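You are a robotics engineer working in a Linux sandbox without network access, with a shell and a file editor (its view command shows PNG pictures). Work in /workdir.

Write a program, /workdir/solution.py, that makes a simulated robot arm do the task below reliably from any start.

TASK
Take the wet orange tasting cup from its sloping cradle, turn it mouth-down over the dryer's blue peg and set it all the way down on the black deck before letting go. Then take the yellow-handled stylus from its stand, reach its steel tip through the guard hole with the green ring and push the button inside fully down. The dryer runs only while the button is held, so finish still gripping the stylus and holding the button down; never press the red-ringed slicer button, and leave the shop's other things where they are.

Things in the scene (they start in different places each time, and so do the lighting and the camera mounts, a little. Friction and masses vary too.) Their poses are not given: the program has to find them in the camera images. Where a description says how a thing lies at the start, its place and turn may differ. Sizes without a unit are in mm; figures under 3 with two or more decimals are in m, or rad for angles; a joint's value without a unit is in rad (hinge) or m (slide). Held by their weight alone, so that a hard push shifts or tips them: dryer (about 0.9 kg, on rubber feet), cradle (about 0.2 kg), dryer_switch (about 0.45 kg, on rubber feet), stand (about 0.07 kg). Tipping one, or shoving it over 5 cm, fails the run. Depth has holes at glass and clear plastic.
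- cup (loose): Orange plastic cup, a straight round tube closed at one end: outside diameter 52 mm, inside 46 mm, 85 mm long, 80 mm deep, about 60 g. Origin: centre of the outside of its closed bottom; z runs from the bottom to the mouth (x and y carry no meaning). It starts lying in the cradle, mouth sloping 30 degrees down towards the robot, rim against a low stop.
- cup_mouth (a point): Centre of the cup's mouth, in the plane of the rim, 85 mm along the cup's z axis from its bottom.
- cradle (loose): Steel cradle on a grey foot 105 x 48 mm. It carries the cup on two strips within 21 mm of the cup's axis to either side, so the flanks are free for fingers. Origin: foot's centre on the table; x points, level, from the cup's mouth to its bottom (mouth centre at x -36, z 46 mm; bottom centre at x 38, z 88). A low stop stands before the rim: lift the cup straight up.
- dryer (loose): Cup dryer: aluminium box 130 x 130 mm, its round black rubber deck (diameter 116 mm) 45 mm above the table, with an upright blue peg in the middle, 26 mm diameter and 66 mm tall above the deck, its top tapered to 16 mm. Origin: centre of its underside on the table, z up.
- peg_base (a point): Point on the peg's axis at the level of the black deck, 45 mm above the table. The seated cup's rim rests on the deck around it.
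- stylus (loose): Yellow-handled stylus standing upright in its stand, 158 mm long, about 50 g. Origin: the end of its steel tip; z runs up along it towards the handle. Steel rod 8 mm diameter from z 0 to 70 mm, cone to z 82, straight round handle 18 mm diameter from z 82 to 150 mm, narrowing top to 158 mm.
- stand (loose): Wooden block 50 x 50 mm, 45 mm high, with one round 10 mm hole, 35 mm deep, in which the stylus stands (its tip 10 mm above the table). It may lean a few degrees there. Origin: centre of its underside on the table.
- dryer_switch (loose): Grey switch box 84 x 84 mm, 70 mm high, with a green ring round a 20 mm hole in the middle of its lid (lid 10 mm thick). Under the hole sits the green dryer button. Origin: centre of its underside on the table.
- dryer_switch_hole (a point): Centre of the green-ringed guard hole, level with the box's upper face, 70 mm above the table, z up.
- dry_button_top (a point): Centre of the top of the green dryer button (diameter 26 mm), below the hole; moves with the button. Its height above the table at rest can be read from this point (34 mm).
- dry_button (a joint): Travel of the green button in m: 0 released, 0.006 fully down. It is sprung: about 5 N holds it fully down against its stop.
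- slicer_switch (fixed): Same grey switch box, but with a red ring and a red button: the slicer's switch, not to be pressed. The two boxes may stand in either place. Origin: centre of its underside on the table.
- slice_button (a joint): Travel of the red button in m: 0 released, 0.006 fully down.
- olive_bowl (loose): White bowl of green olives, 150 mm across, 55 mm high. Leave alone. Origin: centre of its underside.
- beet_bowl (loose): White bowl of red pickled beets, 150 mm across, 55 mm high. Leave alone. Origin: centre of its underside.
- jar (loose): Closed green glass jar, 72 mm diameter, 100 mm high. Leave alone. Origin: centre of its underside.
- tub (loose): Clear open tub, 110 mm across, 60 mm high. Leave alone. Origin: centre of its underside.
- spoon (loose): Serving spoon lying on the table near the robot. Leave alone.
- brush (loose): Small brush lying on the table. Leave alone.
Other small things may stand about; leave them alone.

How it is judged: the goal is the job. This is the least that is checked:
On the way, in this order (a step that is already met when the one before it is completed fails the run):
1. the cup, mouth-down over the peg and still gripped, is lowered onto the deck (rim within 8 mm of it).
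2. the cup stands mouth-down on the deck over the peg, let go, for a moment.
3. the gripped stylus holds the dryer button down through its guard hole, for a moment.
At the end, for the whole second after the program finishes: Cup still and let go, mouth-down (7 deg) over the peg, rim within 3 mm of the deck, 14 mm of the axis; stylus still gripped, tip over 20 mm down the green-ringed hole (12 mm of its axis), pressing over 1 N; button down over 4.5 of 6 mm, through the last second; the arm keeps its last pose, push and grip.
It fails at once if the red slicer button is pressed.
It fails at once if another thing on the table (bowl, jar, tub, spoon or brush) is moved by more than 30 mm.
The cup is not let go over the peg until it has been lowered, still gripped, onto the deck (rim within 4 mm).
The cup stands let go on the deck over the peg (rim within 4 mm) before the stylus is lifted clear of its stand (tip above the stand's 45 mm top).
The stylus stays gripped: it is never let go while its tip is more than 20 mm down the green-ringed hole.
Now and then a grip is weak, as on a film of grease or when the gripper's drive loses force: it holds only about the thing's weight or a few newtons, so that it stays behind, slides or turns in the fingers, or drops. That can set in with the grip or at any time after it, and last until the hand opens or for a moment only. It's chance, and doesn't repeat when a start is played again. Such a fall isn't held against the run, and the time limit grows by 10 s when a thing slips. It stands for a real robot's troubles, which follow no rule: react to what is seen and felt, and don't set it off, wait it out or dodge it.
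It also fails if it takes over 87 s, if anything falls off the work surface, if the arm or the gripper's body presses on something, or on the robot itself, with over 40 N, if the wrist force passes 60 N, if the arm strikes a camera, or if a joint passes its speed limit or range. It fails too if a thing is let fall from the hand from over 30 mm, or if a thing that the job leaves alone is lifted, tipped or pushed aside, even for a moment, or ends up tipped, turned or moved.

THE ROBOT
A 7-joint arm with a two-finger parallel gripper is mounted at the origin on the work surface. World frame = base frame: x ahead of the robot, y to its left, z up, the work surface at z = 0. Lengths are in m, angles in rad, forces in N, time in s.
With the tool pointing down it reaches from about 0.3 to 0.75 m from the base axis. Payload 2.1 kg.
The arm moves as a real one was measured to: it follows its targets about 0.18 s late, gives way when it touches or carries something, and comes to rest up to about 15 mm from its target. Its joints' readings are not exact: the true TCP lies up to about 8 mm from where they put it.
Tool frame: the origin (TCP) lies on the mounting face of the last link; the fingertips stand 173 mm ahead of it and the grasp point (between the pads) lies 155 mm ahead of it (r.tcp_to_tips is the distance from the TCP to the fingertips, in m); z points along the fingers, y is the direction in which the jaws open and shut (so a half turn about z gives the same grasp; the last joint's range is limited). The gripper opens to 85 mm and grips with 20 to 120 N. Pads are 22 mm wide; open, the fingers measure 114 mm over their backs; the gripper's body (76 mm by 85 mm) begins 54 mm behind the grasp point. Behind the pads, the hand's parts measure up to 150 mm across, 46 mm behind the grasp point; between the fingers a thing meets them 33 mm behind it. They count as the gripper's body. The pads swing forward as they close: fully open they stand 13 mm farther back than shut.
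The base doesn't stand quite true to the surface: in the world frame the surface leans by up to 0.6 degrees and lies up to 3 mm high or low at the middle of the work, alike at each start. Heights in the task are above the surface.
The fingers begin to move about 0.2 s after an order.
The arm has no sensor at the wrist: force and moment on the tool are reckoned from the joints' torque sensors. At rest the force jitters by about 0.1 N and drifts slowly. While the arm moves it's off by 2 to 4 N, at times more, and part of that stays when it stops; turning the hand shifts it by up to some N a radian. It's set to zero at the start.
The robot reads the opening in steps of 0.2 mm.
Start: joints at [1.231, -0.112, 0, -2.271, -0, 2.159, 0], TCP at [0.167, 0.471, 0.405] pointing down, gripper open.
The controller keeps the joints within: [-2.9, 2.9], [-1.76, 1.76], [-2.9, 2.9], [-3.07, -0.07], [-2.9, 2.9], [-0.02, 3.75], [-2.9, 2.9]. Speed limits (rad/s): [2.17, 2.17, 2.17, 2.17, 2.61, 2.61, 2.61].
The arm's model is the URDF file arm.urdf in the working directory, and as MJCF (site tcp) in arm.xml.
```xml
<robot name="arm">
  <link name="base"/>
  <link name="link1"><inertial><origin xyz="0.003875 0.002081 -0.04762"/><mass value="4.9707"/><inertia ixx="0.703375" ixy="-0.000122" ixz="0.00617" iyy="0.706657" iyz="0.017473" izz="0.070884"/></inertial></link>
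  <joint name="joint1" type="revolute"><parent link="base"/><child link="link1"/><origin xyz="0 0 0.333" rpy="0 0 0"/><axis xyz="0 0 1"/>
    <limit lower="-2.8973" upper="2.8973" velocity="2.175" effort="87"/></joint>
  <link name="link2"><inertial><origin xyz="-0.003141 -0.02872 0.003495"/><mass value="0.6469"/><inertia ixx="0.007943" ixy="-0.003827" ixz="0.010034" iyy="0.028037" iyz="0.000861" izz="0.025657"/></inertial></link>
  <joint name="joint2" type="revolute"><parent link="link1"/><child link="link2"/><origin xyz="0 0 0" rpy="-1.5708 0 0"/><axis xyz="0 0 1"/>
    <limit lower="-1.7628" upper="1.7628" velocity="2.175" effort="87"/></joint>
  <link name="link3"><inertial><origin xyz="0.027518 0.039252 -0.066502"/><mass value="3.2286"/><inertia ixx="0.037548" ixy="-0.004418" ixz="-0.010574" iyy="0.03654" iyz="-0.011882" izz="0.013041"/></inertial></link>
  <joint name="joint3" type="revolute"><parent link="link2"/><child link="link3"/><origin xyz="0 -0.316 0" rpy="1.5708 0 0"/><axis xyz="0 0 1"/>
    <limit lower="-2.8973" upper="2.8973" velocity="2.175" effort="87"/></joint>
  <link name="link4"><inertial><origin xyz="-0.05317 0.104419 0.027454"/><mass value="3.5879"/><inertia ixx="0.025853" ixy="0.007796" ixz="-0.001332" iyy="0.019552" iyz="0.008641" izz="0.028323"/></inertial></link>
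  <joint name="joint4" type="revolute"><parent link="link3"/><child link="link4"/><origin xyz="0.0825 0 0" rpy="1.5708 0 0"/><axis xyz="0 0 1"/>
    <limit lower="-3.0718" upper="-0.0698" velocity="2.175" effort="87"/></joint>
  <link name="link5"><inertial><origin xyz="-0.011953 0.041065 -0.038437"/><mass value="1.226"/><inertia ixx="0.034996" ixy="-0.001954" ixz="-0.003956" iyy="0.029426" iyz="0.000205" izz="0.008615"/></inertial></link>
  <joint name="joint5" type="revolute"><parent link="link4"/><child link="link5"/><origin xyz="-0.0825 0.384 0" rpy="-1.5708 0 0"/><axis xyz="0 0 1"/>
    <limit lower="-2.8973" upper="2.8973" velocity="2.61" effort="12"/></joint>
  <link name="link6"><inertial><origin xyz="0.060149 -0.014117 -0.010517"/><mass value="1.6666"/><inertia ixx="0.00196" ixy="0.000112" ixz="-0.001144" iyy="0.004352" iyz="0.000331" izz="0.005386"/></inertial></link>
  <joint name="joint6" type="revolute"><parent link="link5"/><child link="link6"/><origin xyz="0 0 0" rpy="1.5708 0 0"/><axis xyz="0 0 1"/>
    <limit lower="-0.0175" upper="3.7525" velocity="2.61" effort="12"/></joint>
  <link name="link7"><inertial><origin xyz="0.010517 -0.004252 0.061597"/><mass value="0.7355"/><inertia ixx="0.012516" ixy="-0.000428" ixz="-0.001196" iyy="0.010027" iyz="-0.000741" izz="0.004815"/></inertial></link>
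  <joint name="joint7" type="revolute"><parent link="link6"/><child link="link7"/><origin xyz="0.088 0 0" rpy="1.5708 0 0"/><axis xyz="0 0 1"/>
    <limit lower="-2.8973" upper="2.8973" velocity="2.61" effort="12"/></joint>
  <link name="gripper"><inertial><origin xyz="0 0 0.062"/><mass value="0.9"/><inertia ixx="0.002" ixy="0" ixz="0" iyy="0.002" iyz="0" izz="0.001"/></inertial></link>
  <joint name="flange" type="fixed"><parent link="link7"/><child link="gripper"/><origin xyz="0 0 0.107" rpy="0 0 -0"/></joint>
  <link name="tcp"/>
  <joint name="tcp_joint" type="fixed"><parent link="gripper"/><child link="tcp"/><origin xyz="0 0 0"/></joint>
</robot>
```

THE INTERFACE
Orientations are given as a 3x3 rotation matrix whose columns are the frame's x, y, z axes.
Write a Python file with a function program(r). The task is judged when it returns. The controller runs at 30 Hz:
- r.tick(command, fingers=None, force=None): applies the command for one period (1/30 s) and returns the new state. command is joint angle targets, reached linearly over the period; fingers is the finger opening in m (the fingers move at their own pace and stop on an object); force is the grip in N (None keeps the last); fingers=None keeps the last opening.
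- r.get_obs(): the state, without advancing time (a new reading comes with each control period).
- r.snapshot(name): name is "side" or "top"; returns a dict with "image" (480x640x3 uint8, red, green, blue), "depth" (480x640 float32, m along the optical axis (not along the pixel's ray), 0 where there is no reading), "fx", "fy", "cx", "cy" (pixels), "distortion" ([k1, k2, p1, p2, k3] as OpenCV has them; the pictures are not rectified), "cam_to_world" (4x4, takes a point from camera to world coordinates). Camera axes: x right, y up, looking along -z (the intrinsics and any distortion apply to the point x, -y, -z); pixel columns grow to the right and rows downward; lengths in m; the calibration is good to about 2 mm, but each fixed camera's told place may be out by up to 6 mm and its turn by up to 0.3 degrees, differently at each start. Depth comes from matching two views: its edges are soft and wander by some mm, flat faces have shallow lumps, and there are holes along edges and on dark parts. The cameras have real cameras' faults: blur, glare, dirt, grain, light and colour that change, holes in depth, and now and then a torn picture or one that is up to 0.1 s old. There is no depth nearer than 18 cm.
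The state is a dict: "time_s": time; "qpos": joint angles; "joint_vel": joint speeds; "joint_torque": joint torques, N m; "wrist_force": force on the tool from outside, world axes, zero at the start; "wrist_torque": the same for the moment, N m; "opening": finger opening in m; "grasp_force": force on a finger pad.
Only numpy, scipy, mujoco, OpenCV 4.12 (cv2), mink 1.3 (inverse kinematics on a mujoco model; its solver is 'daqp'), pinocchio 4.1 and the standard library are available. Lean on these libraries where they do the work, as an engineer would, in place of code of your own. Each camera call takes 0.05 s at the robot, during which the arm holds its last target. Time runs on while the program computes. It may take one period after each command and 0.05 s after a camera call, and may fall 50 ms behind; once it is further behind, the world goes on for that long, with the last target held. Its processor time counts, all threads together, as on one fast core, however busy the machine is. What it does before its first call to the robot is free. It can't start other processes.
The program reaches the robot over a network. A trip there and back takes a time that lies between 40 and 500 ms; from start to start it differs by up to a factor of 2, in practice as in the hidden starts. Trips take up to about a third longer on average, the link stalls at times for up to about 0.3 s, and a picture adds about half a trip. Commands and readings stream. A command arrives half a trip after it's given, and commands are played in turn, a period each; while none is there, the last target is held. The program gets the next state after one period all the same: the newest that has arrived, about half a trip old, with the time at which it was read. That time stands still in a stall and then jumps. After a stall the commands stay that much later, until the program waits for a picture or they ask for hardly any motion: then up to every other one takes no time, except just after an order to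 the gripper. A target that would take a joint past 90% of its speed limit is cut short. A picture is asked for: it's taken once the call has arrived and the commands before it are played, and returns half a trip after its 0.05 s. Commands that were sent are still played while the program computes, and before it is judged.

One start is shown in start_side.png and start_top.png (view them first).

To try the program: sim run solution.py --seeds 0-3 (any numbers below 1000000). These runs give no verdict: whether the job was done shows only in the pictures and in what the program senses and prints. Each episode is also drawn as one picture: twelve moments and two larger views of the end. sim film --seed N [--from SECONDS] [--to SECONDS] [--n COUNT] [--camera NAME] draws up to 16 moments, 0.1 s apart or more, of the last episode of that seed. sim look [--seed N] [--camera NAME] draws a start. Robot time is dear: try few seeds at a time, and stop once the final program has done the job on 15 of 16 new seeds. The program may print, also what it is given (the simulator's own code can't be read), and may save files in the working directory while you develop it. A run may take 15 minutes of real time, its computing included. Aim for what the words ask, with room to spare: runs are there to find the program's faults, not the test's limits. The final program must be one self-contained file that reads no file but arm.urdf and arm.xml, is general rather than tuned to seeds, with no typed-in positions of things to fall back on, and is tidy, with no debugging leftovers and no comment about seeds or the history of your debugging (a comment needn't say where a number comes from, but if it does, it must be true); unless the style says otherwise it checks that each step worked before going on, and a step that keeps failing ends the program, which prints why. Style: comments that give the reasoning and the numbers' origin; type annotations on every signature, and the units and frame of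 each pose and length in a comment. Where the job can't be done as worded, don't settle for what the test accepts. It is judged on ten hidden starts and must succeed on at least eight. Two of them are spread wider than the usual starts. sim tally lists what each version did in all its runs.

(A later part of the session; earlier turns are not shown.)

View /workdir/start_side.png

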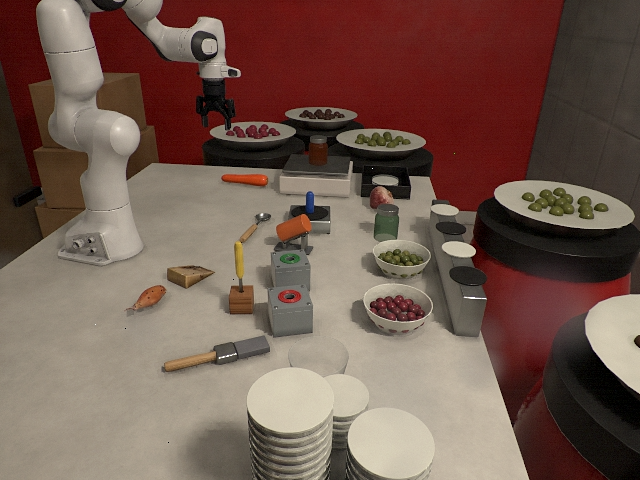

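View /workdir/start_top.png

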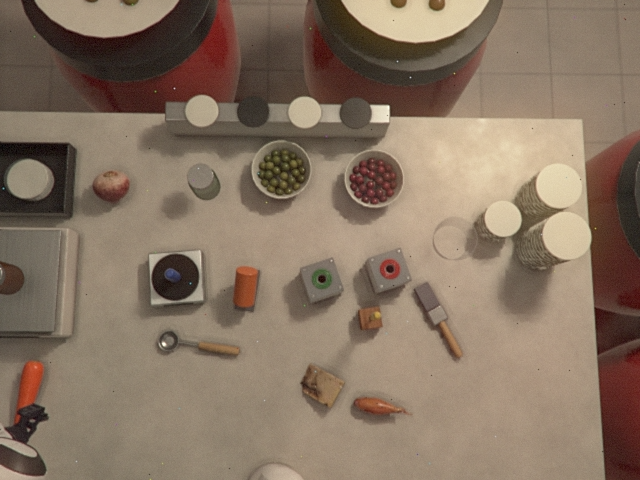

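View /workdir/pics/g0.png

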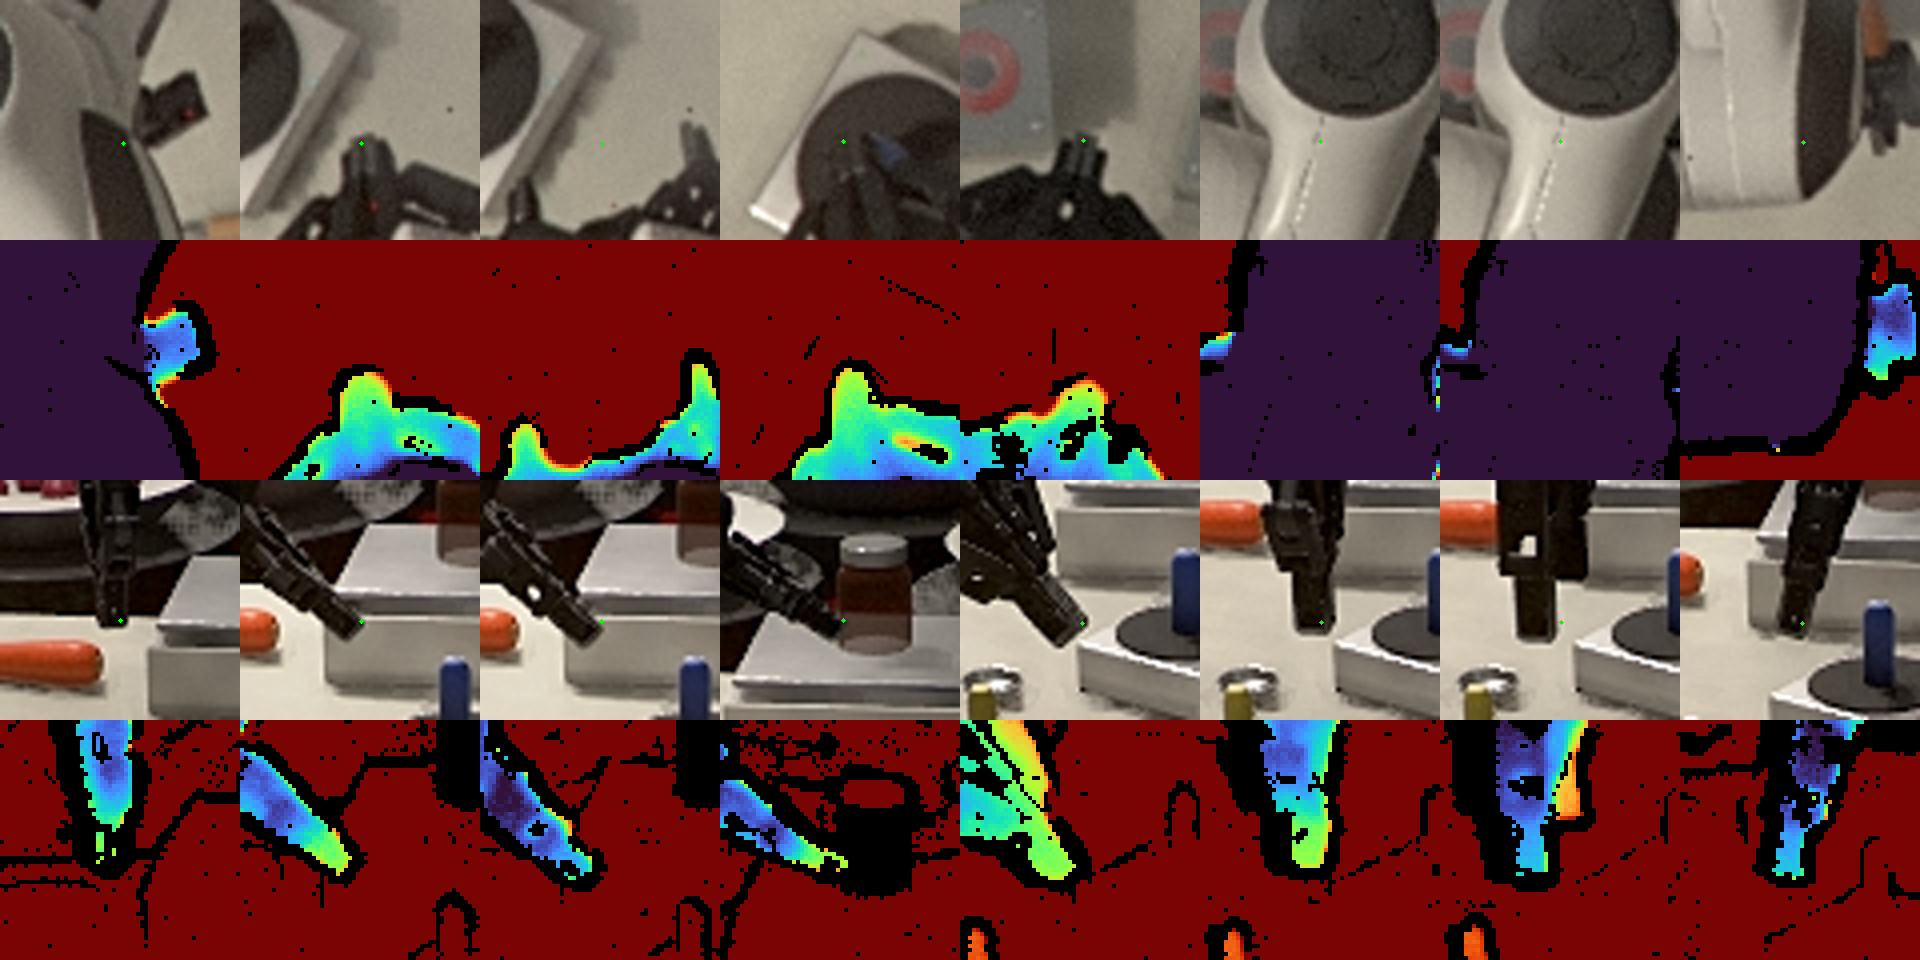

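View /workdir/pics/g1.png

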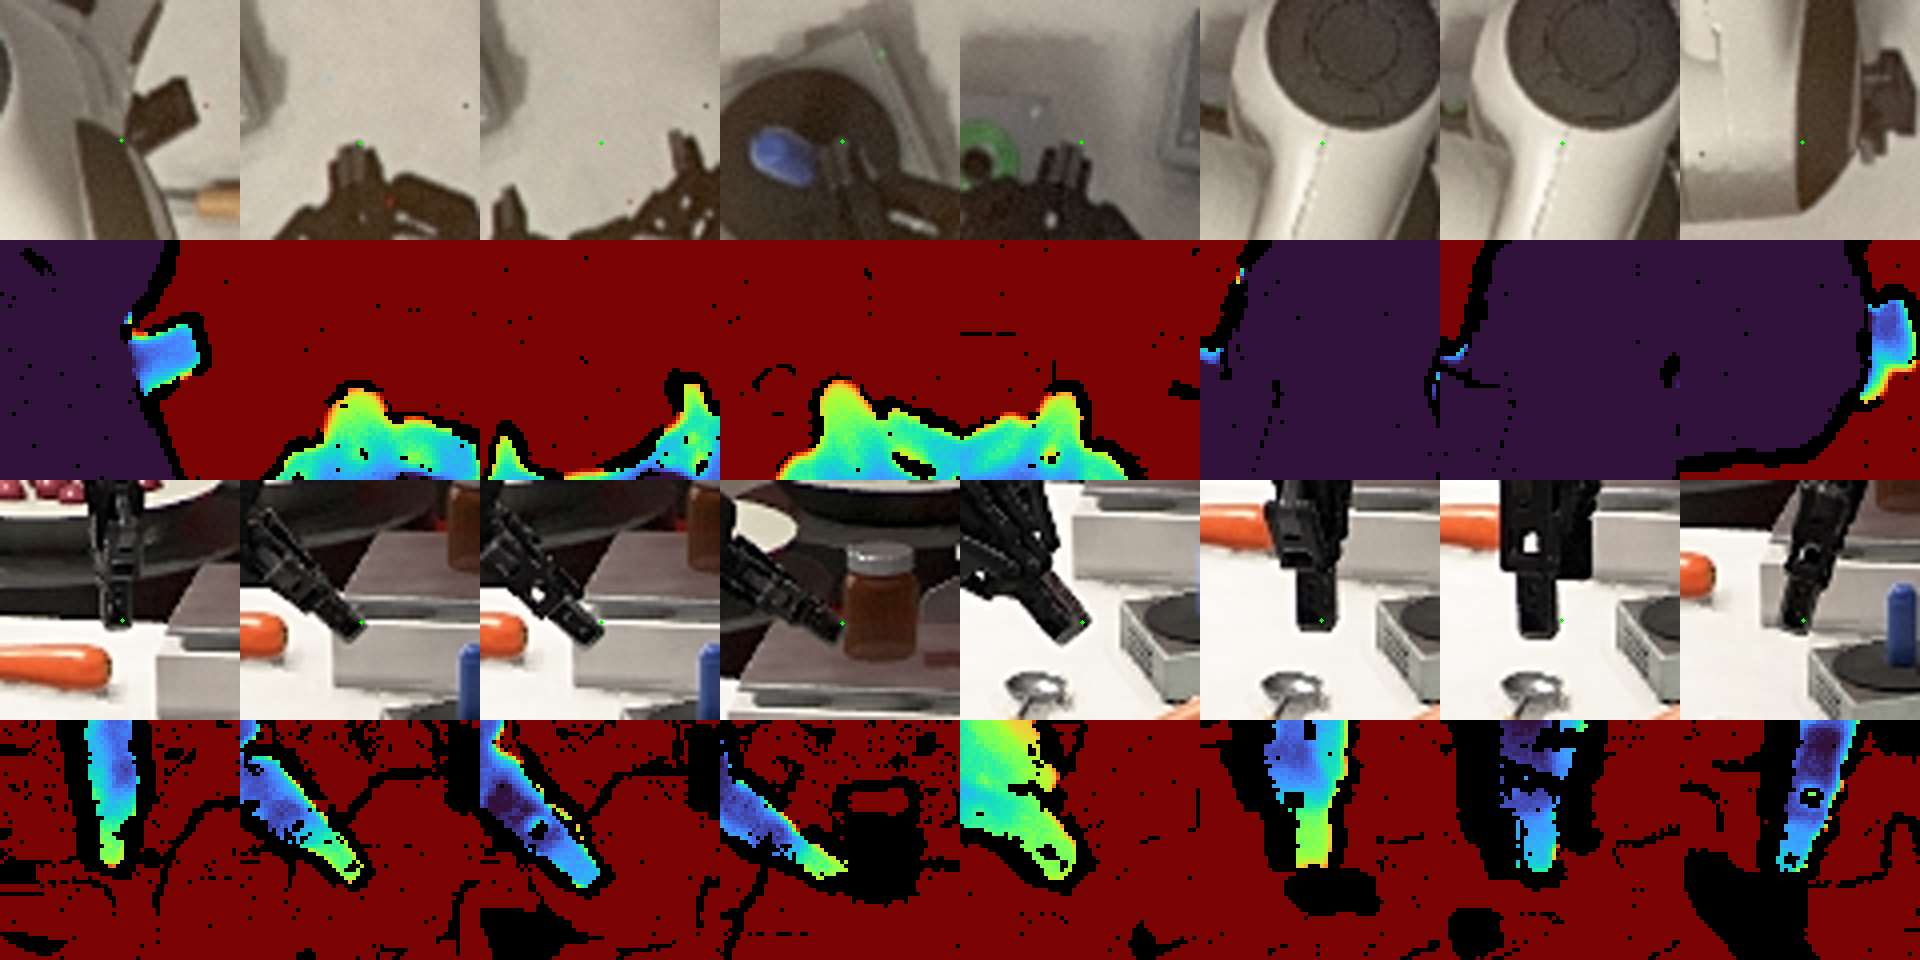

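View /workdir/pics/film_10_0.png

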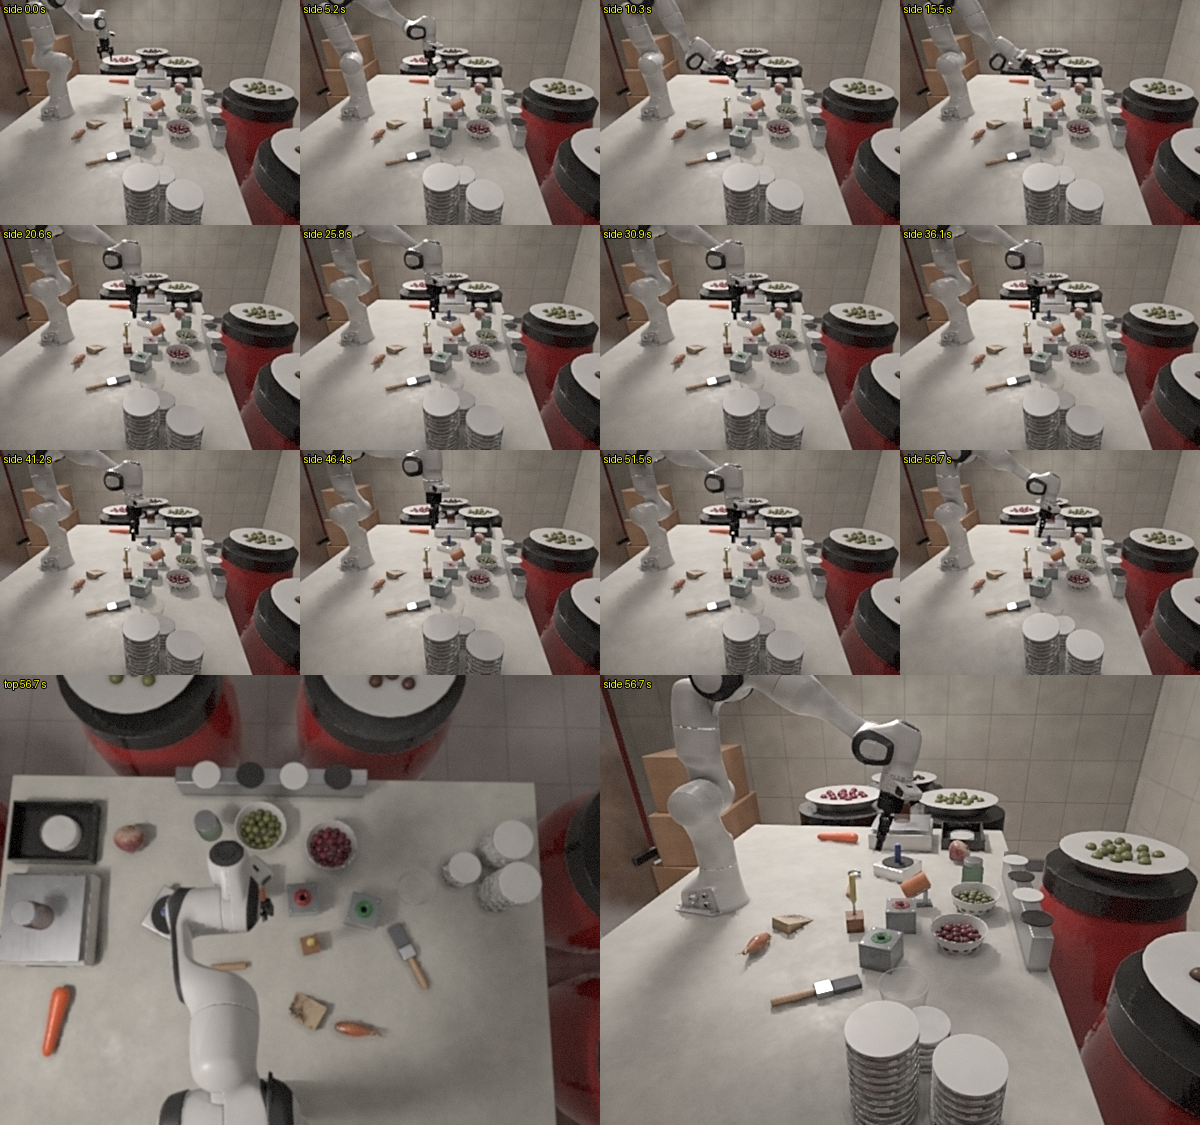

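```bash
cd /workdir; cat > dev/id.py <<'E'
import sys; sys.path.insert(0,'dev')
from ex1 import *
from scipy.optimize import least_squares
np.set_printoptions(precision=2,suppress=True,linewidth=200)
d=mujoco.MjData(M)
def jac(q):
    d.qpos[:]=q; mujoco.mj_forward(M,d); J=np.zeros((6,7)); mujoco.mj_jacSite(M,d,J[:3],J[3:],0); Mm=np.zeros((7,7)); mujoco.mj_fullM(M,d,Mm) if False else None
    return J
def mass(q):
    d.qpos[:]=q; mujoco.mj_forward(M,d); Mm=np.zeros((7,7))
    for i in range(7):
        r=np.zeros(7); mujoco.mj_mulM(M,d,r,np.eye(7)[i]); Mm[i]=r
    return Mm
if __name__=='__main__':
  log,snaps=pickle.load(open(f'data/ex1_0.33709.pkl','rb'))
  Kq=np.array([40,30,50,25,35,25,10.])
  for kx in (400,750):
    for n,o,t,s in snaps[1:]:
        J=jac(o['qpos']); K=np.diag(Kq)+J.T@np.diag([kx]*3+[15]*3)@J
        print(kx,K@(log[n-1][0]-o['qpos']))
  # regression on the last segment (no snapshots in between)
  for f in ('0.33709','0.33774'):
    log,snaps=pickle.load(open(f'data/ex1_{f}.pkl','rb'))
    b=[s[0] for s in snaps]
    Q=np.array([o['qpos'] for _,o in log]);V=np.array([o['joint_vel'] for _,o in log]);T=np.array([o['time_s'] for _,o in log]);C=np.array([c for c,_ in log])
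    Js=np.array([jac(q) for q in Q]); Ms=np.array([mass(q) for q in Q])
    rows=[]
    for k,(a,e) in enumerate(zip(b[:-1],b[1:])):
        idx=np.arange(a,e); t0=np.percentile(T[idx]-(idx-a)/30,90)
        u=idx[np.r_[True,np.diff(T[idx])>0]]; A=np.gradient(V[u],T[u],axis=0)
        rows.append((u,A,t0+(idx-a)/30,idx))
    def res(x):
        Kq,Dq,fr,(kx,kr,dx,dr),dl=x[:7],x[7:14],x[14:21],x[21:25],x[25:]
        out=[]
        for k,(u,A,tc,idx) in enumerate(rows):
            c=np.stack([np.interp(T[u]-dl[k],tc,C[idx,j]) for j in range(7)],1); e=c-Q[u]; J=Js[u]
            w=np.einsum('nij,nj->ni',J,e)*([kx]*3+[kr]*3)-np.einsum('nij,nj->ni',J,V[u])*([dx]*3+[dr]*3)
            tau=Kq*e-Dq*V[u]+np.einsum('nij,ni->nj',J,w)-np.einsum('nij,nj->ni',Ms[u],A)-fr*np.sign(V[u])
            out.append(tau[abs(V[u])>.008])
        return np.concatenate(out)
    x0=np.r_[Kq,4,6,5,5,3,2,1,np.ones(7)*.7,400,15,37,2,np.ones(len(rows))*.3]
    s=least_squares(res,x0,loss='soft_l1',f_scale=.05,x_scale=x0); x=s.x
    print(x[:7],x[7:14],x[14:21],x[21:25],x[25:],np.median(abs(s.fun)),sep='\n')
E
python dev/id.py
```

```text
400 [-0.62  1.08  0.99  0.96  0.2   0.45  0.39]
400 [-0.65  0.42  0.97 -0.74 -0.89  0.91  0.3 ]
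400 [-0.64  0.44  0.97 -0.74 -0.9   0.91  0.42]
400 [-0.62  0.64  1.02  1.55  1.11  0.93 -0.38]
400 [-0.84 -0.16  0.74  1.47 -0.86  0.01  0.43]
400 [-0.94  1.22  0.67  0.99 -0.24 -0.43 -0.67]
400 [-0.94  1.22  0.67  0.99 -0.24 -0.43 -0.67]
400 [ 0.76  1.4  -0.59  0.85  1.15 -0.54  0.36]
750 [-0.4   1.45  1.21  1.37  0.22  0.65  0.39]
750 [-0.49  0.72  1.12 -1.37 -0.95  0.8   0.3 ]
750 [-0.45  0.74  1.15 -1.36 -0.97  0.79  0.42]
750 [-0.68  0.72  0.96  2.18  1.14  0.88 -0.38]
750 [-0.78 -0.49  0.8   2.35 -0.84  0.15  0.43]
750 [-1.37  1.51  0.24  1.44 -0.27 -0.22 -0.67]
750 [-1.37  1.52  0.24  1.43 -0.27 -0.22 -0.67]
750 [ 1.15  1.78 -0.2   1.18  1.19 -0.32  0.36]
[ 5.67 11.14  4.64  5.98  4.68  4.13  0.78]
[1.29 2.83 1.03 1.97 0.81 0.9  0.24]
[0.17 0.43 0.04 0.4  0.16 0.05 0.05]
[129.51   2.53  29.84   0.65]
[ 0.09  0.1  -0.08  0.11  0.09  0.1   0.75  0.1 ]
0.06205735632920903
[ 5.8  11.51  4.52  6.28  4.74  3.95  0.81]
[1.31 3.03 1.01 2.05 0.8  0.87 0.25]
[0.16 0.43 0.04 0.41 0.16 0.04 0.06]
[129.76   2.65  29.68   0.67]
[ 0.11  0.12 -0.18  0.14  0.12  0.13  0.24  0.12]
0.05616476010868329
```

```bash
cd /workdir; cat > dev/id2.py <<'E'
import sys; sys.path.insert(0,'dev')
from id import *
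log,snaps=pickle.load(open(f'data/ex1_0.33709.pkl','rb'))
b=[s[0] for s in snaps]
Q=np.array([o['qpos'] for _,o in log]);V=np.array([o['joint_vel'] for _,o in log]);T=np.array([o['time_s'] for _,o in log]);C=np.array([c for c,_ in log])
Js=np.array([jac(q) for q in Q]); Ms=np.array([mass(q) for q in Q])
rows=[]
for k,(a,e) in enumerate(zip(b[:-1],b[1:])):
    idx=np.arange(a,e); t0=np.percentile(T[idx]-(idx-a)/30,80)
    u=idx[np.r_[True,np.diff(T[idx])>0]]; A=np.gradient(V[u],T[u],axis=0)
    rows.append((u,A,t0+(idx-a)/30,idx))
def res(x,full=False):
    Kq=np.array([40,30,50,25,35,25,10.])*np.r_[1,x[29:35]]
    Dq,fr,off,(kx,kr,dx,dr),dl,ms=x[:7],x[7:14],x[14:21],x[21:25],x[35:],x[25]
    out=[];raw=[]
    for k,(u,A,tc,idx) in enumerate(rows):
        c=np.stack([np.interp(T[u]-dl[k],tc,C[idx,j]) for j in range(7)],1); e=c-Q[u]; J=Js[u]
        w=np.einsum('nij,nj->ni',J,e)*([kx]*3+[kr]*3)-np.einsum('nij,nj->ni',J,V[u])*([dx]*3+[dr]*3)
        t=Kq*e-Dq*V[u]+np.einsum('nij,ni->nj',J,w)-ms*np.einsum('nij,nj->ni',Ms[u],A)
        tau=t-fr*np.sign(V[u])-off
        out.append(tau[abs(V[u])>.006]); raw.append(np.c_[t,V[u]])
    return np.vstack(raw) if full else np.concatenate(out)
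for free in (0,1):
  x0=np.r_[4,6,5,5,3,2,1,np.ones(7)*.7,np.zeros(7),400,15,37,2,1,0,0,0,np.ones(6),np.ones(len(rows))*.15]
  pr=np.zeros(len(x0)); pr[29:35]=3 if free else 1000; pr[21]=0 if free else 0; pr[22]=1 if free else 100
  s=least_squares(lambda x:np.r_[res(x),np.repeat((x-x0)*pr,30)],x0,loss='soft_l1',f_scale=.05,x_scale=abs(x0)+.1); x=s.x
  print('D',x[:7],'fr',x[7:14],'off',x[14:21],x[21:26],x[29:35],x[35:],np.median(abs(res(x))),sep='\n')
  R=res(x,True)
  for j in range(7):
    v=R[:,7+j]; print(j,[ (round(float(np.median(R[(v>a)&(v<c),j])),2) if ((v>a)&(v<c)).sum()>3 else None) for a,c in ((-9,-.2),(-.2,-.05),(-.05,-.015),(-.015,-.005),(.005,.015),(.015,.05),(.05,.2),(.2,9))])
E
python dev/id2.py
```

```text
D
[5.94 7.24 6.48 5.76 3.45 2.32 1.4 ]
fr
[0.66 0.85 0.62 0.91 0.99 0.53 0.53]
off
[-0.01 -0.04  0.22 -0.11  0.12  0.06 -0.12]
[237.78  15.    14.21   2.01   0.52]
[1. 1. 1. 1. 1. 1.]
[0.24 0.24 0.24 0.24 0.23 0.23 0.46 0.24]
0.0715534962206226
0 [-0.67, -0.65, -0.7, -0.71, 0.52, 0.49, 0.6, 0.72]
1 [-1.1, -0.96, -0.83, -0.84, 0.82, 0.8, 0.84, 0.61]
2 [-0.4, -0.38, -0.47, -0.48, 0.85, 0.86, 0.84, 0.88]
3 [-1.03, -0.88, -1.01, -1.06, 0.78, 0.78, 0.76, 0.98]
4 [-0.86, -0.88, -0.86, -0.86, 1.14, 1.07, 1.15, 1.09]
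5 [-0.33, -0.5, -0.48, -0.53, 0.57, 0.57, 0.57, 0.72]
6 [-0.62, -0.65, -0.67, -0.67, 0.39, 0.35, 0.43, 0.4]
D
[5.94 7.15 6.36 5.72 3.44 2.31 1.4 ]
fr
[0.66 0.84 0.61 0.91 0.99 0.52 0.53]
off
[-0.   -0.04  0.21 -0.11  0.12  0.06 -0.12]
[236.75  14.99  14.31   2.01   0.52]
[0.99 0.98 1.   1.   0.99 1.  ]
[ 0.23  0.24  0.24  0.24  0.23  0.23 -0.15  0.24]
0.07142914700638162
0 [-0.67, -0.65, -0.7, -0.71, 0.52, 0.49, 0.61, 0.72]
1 [-1.09, -0.95, -0.82, -0.83, 0.81, 0.8, 0.83, 0.61]
2 [-0.4, -0.38, -0.47, -0.48, 0.83, 0.84, 0.82, 0.87]
3 [-1.02, -0.88, -1.01, -1.06, 0.78, 0.78, 0.76, 0.97]
4 [-0.86, -0.88, -0.86, -0.86, 1.13, 1.06, 1.14, 1.09]
5 [-0.32, -0.5, -0.48, -0.53, 0.56, 0.57, 0.57, 0.72]
6 [-0.62, -0.65, -0.66, -0.67, 0.39, 0.35, 0.43, 0.4]
```

```bash
cd /workdir; cat > dev/v4.py <<'E'
import sys; sys.path.insert(0,'dev')
import numpy as np,pickle,cv2
exec(open('dev/v2.py').read().split('rows=[]')[0])
for n,(x0,y0,w,h) in (('top',(130,190,310,160)),('side',(210,160,200,170))):
  rows=[]
  for i in range(8):
    d=pickle.load(open(f'data/s{i}.pkl','rb'))[n]
    im=np.median([s['image'] for s in d],0).astype(np.float32); P=cloud(d[0])
    m=(d[0]['depth']>0)&(abs(P[...,2])<.015)&(P[...,0]>.3)&(P[...,0]<.7)&(abs(P[...,1])<.4)
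    w0=np.median(im[m],0); im/=w0; print(i,n,w0,[np.abs(s['image'].astype(float)-np.median([s['image'] for s in d],0)).mean().round(1) for s in d])
    R,G,B=im.transpose(2,0,1)
    F=[np.minimum(R-G,2*(G-B)),np.minimum(R,G)-B-.5*abs(R-G),G-np.maximum(R,B),B-np.maximum(R,G),R-G-2*abs(G-B)]
    mx=im.max(2)
    row=[np.clip(im[...,::-1]*160,0,255)]+[np.repeat(np.clip(f/(mx+.1)*500,0,255)[...,None],3,2) for f in F]
    rows.append(np.hstack([r[y0:y0+h,x0:x0+w] for r in row]))
  cv2.imwrite(f'pics/f_{n}.png',np.vstack(rows).astype(np.uint8))
E
python dev/v4.py
```

View /workdir/pics/f_top.png

View /workdir/pics/f_side.png

```text
0 top [146. 139. 123.] [np.float64(4.2), np.float64(3.1), np.float64(0.6)]
1 top [154. 147. 137.] [np.float64(1.3), np.float64(1.3), np.float64(1.3)]
2 top [128. 119. 103.] [np.float64(4.0), np.float64(3.5), np.float64(1.1)]
3 top [140. 127. 112.] [np.float64(6.4), np.float64(3.1), np.float64(0.6)]
4 top [143. 123. 108.] [np.float64(1.8), np.float64(1.3), np.float64(4.6)]
5 top [167. 164. 157.] [np.float64(8.7), np.float64(1.3), np.float64(1.3)]
6 top [136. 119. 108.] [np.float64(2.1), np.float64(2.0), np.float64(4.2)]
7 top [147. 134. 115.] [np.float64(1.4), np.float64(1.3), np.float64(2.2)]
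0 side [178. 170. 154.] [np.float64(18.1), np.float64(0.2), np.float64(2.1)]
1 side [187. 178. 168.] [np.float64(2.1), np.float64(3.2), np.float64(1.3)]
2 side [170. 162. 155.] [np.float64(4.1), np.float64(11.6), np.float64(0.1)]
3 side [170. 148. 121.] [np.float64(1.0), np.float64(1.0), np.float64(1.0)]
4 side [180. 141. 114.] [np.float64(3.5), np.float64(2.5), np.float64(2.7)]
5 side [241. 233. 223.] [np.float64(0.2), np.float64(9.3), np.float64(13.7)]
6 side [175. 159. 148.] [np.float64(9.4), np.float64(2.5), np.float64(6.5)]
7 side [207. 202. 178.] [np.float64(1.4), np.float64(12.8), np.float64(3.0)]
```

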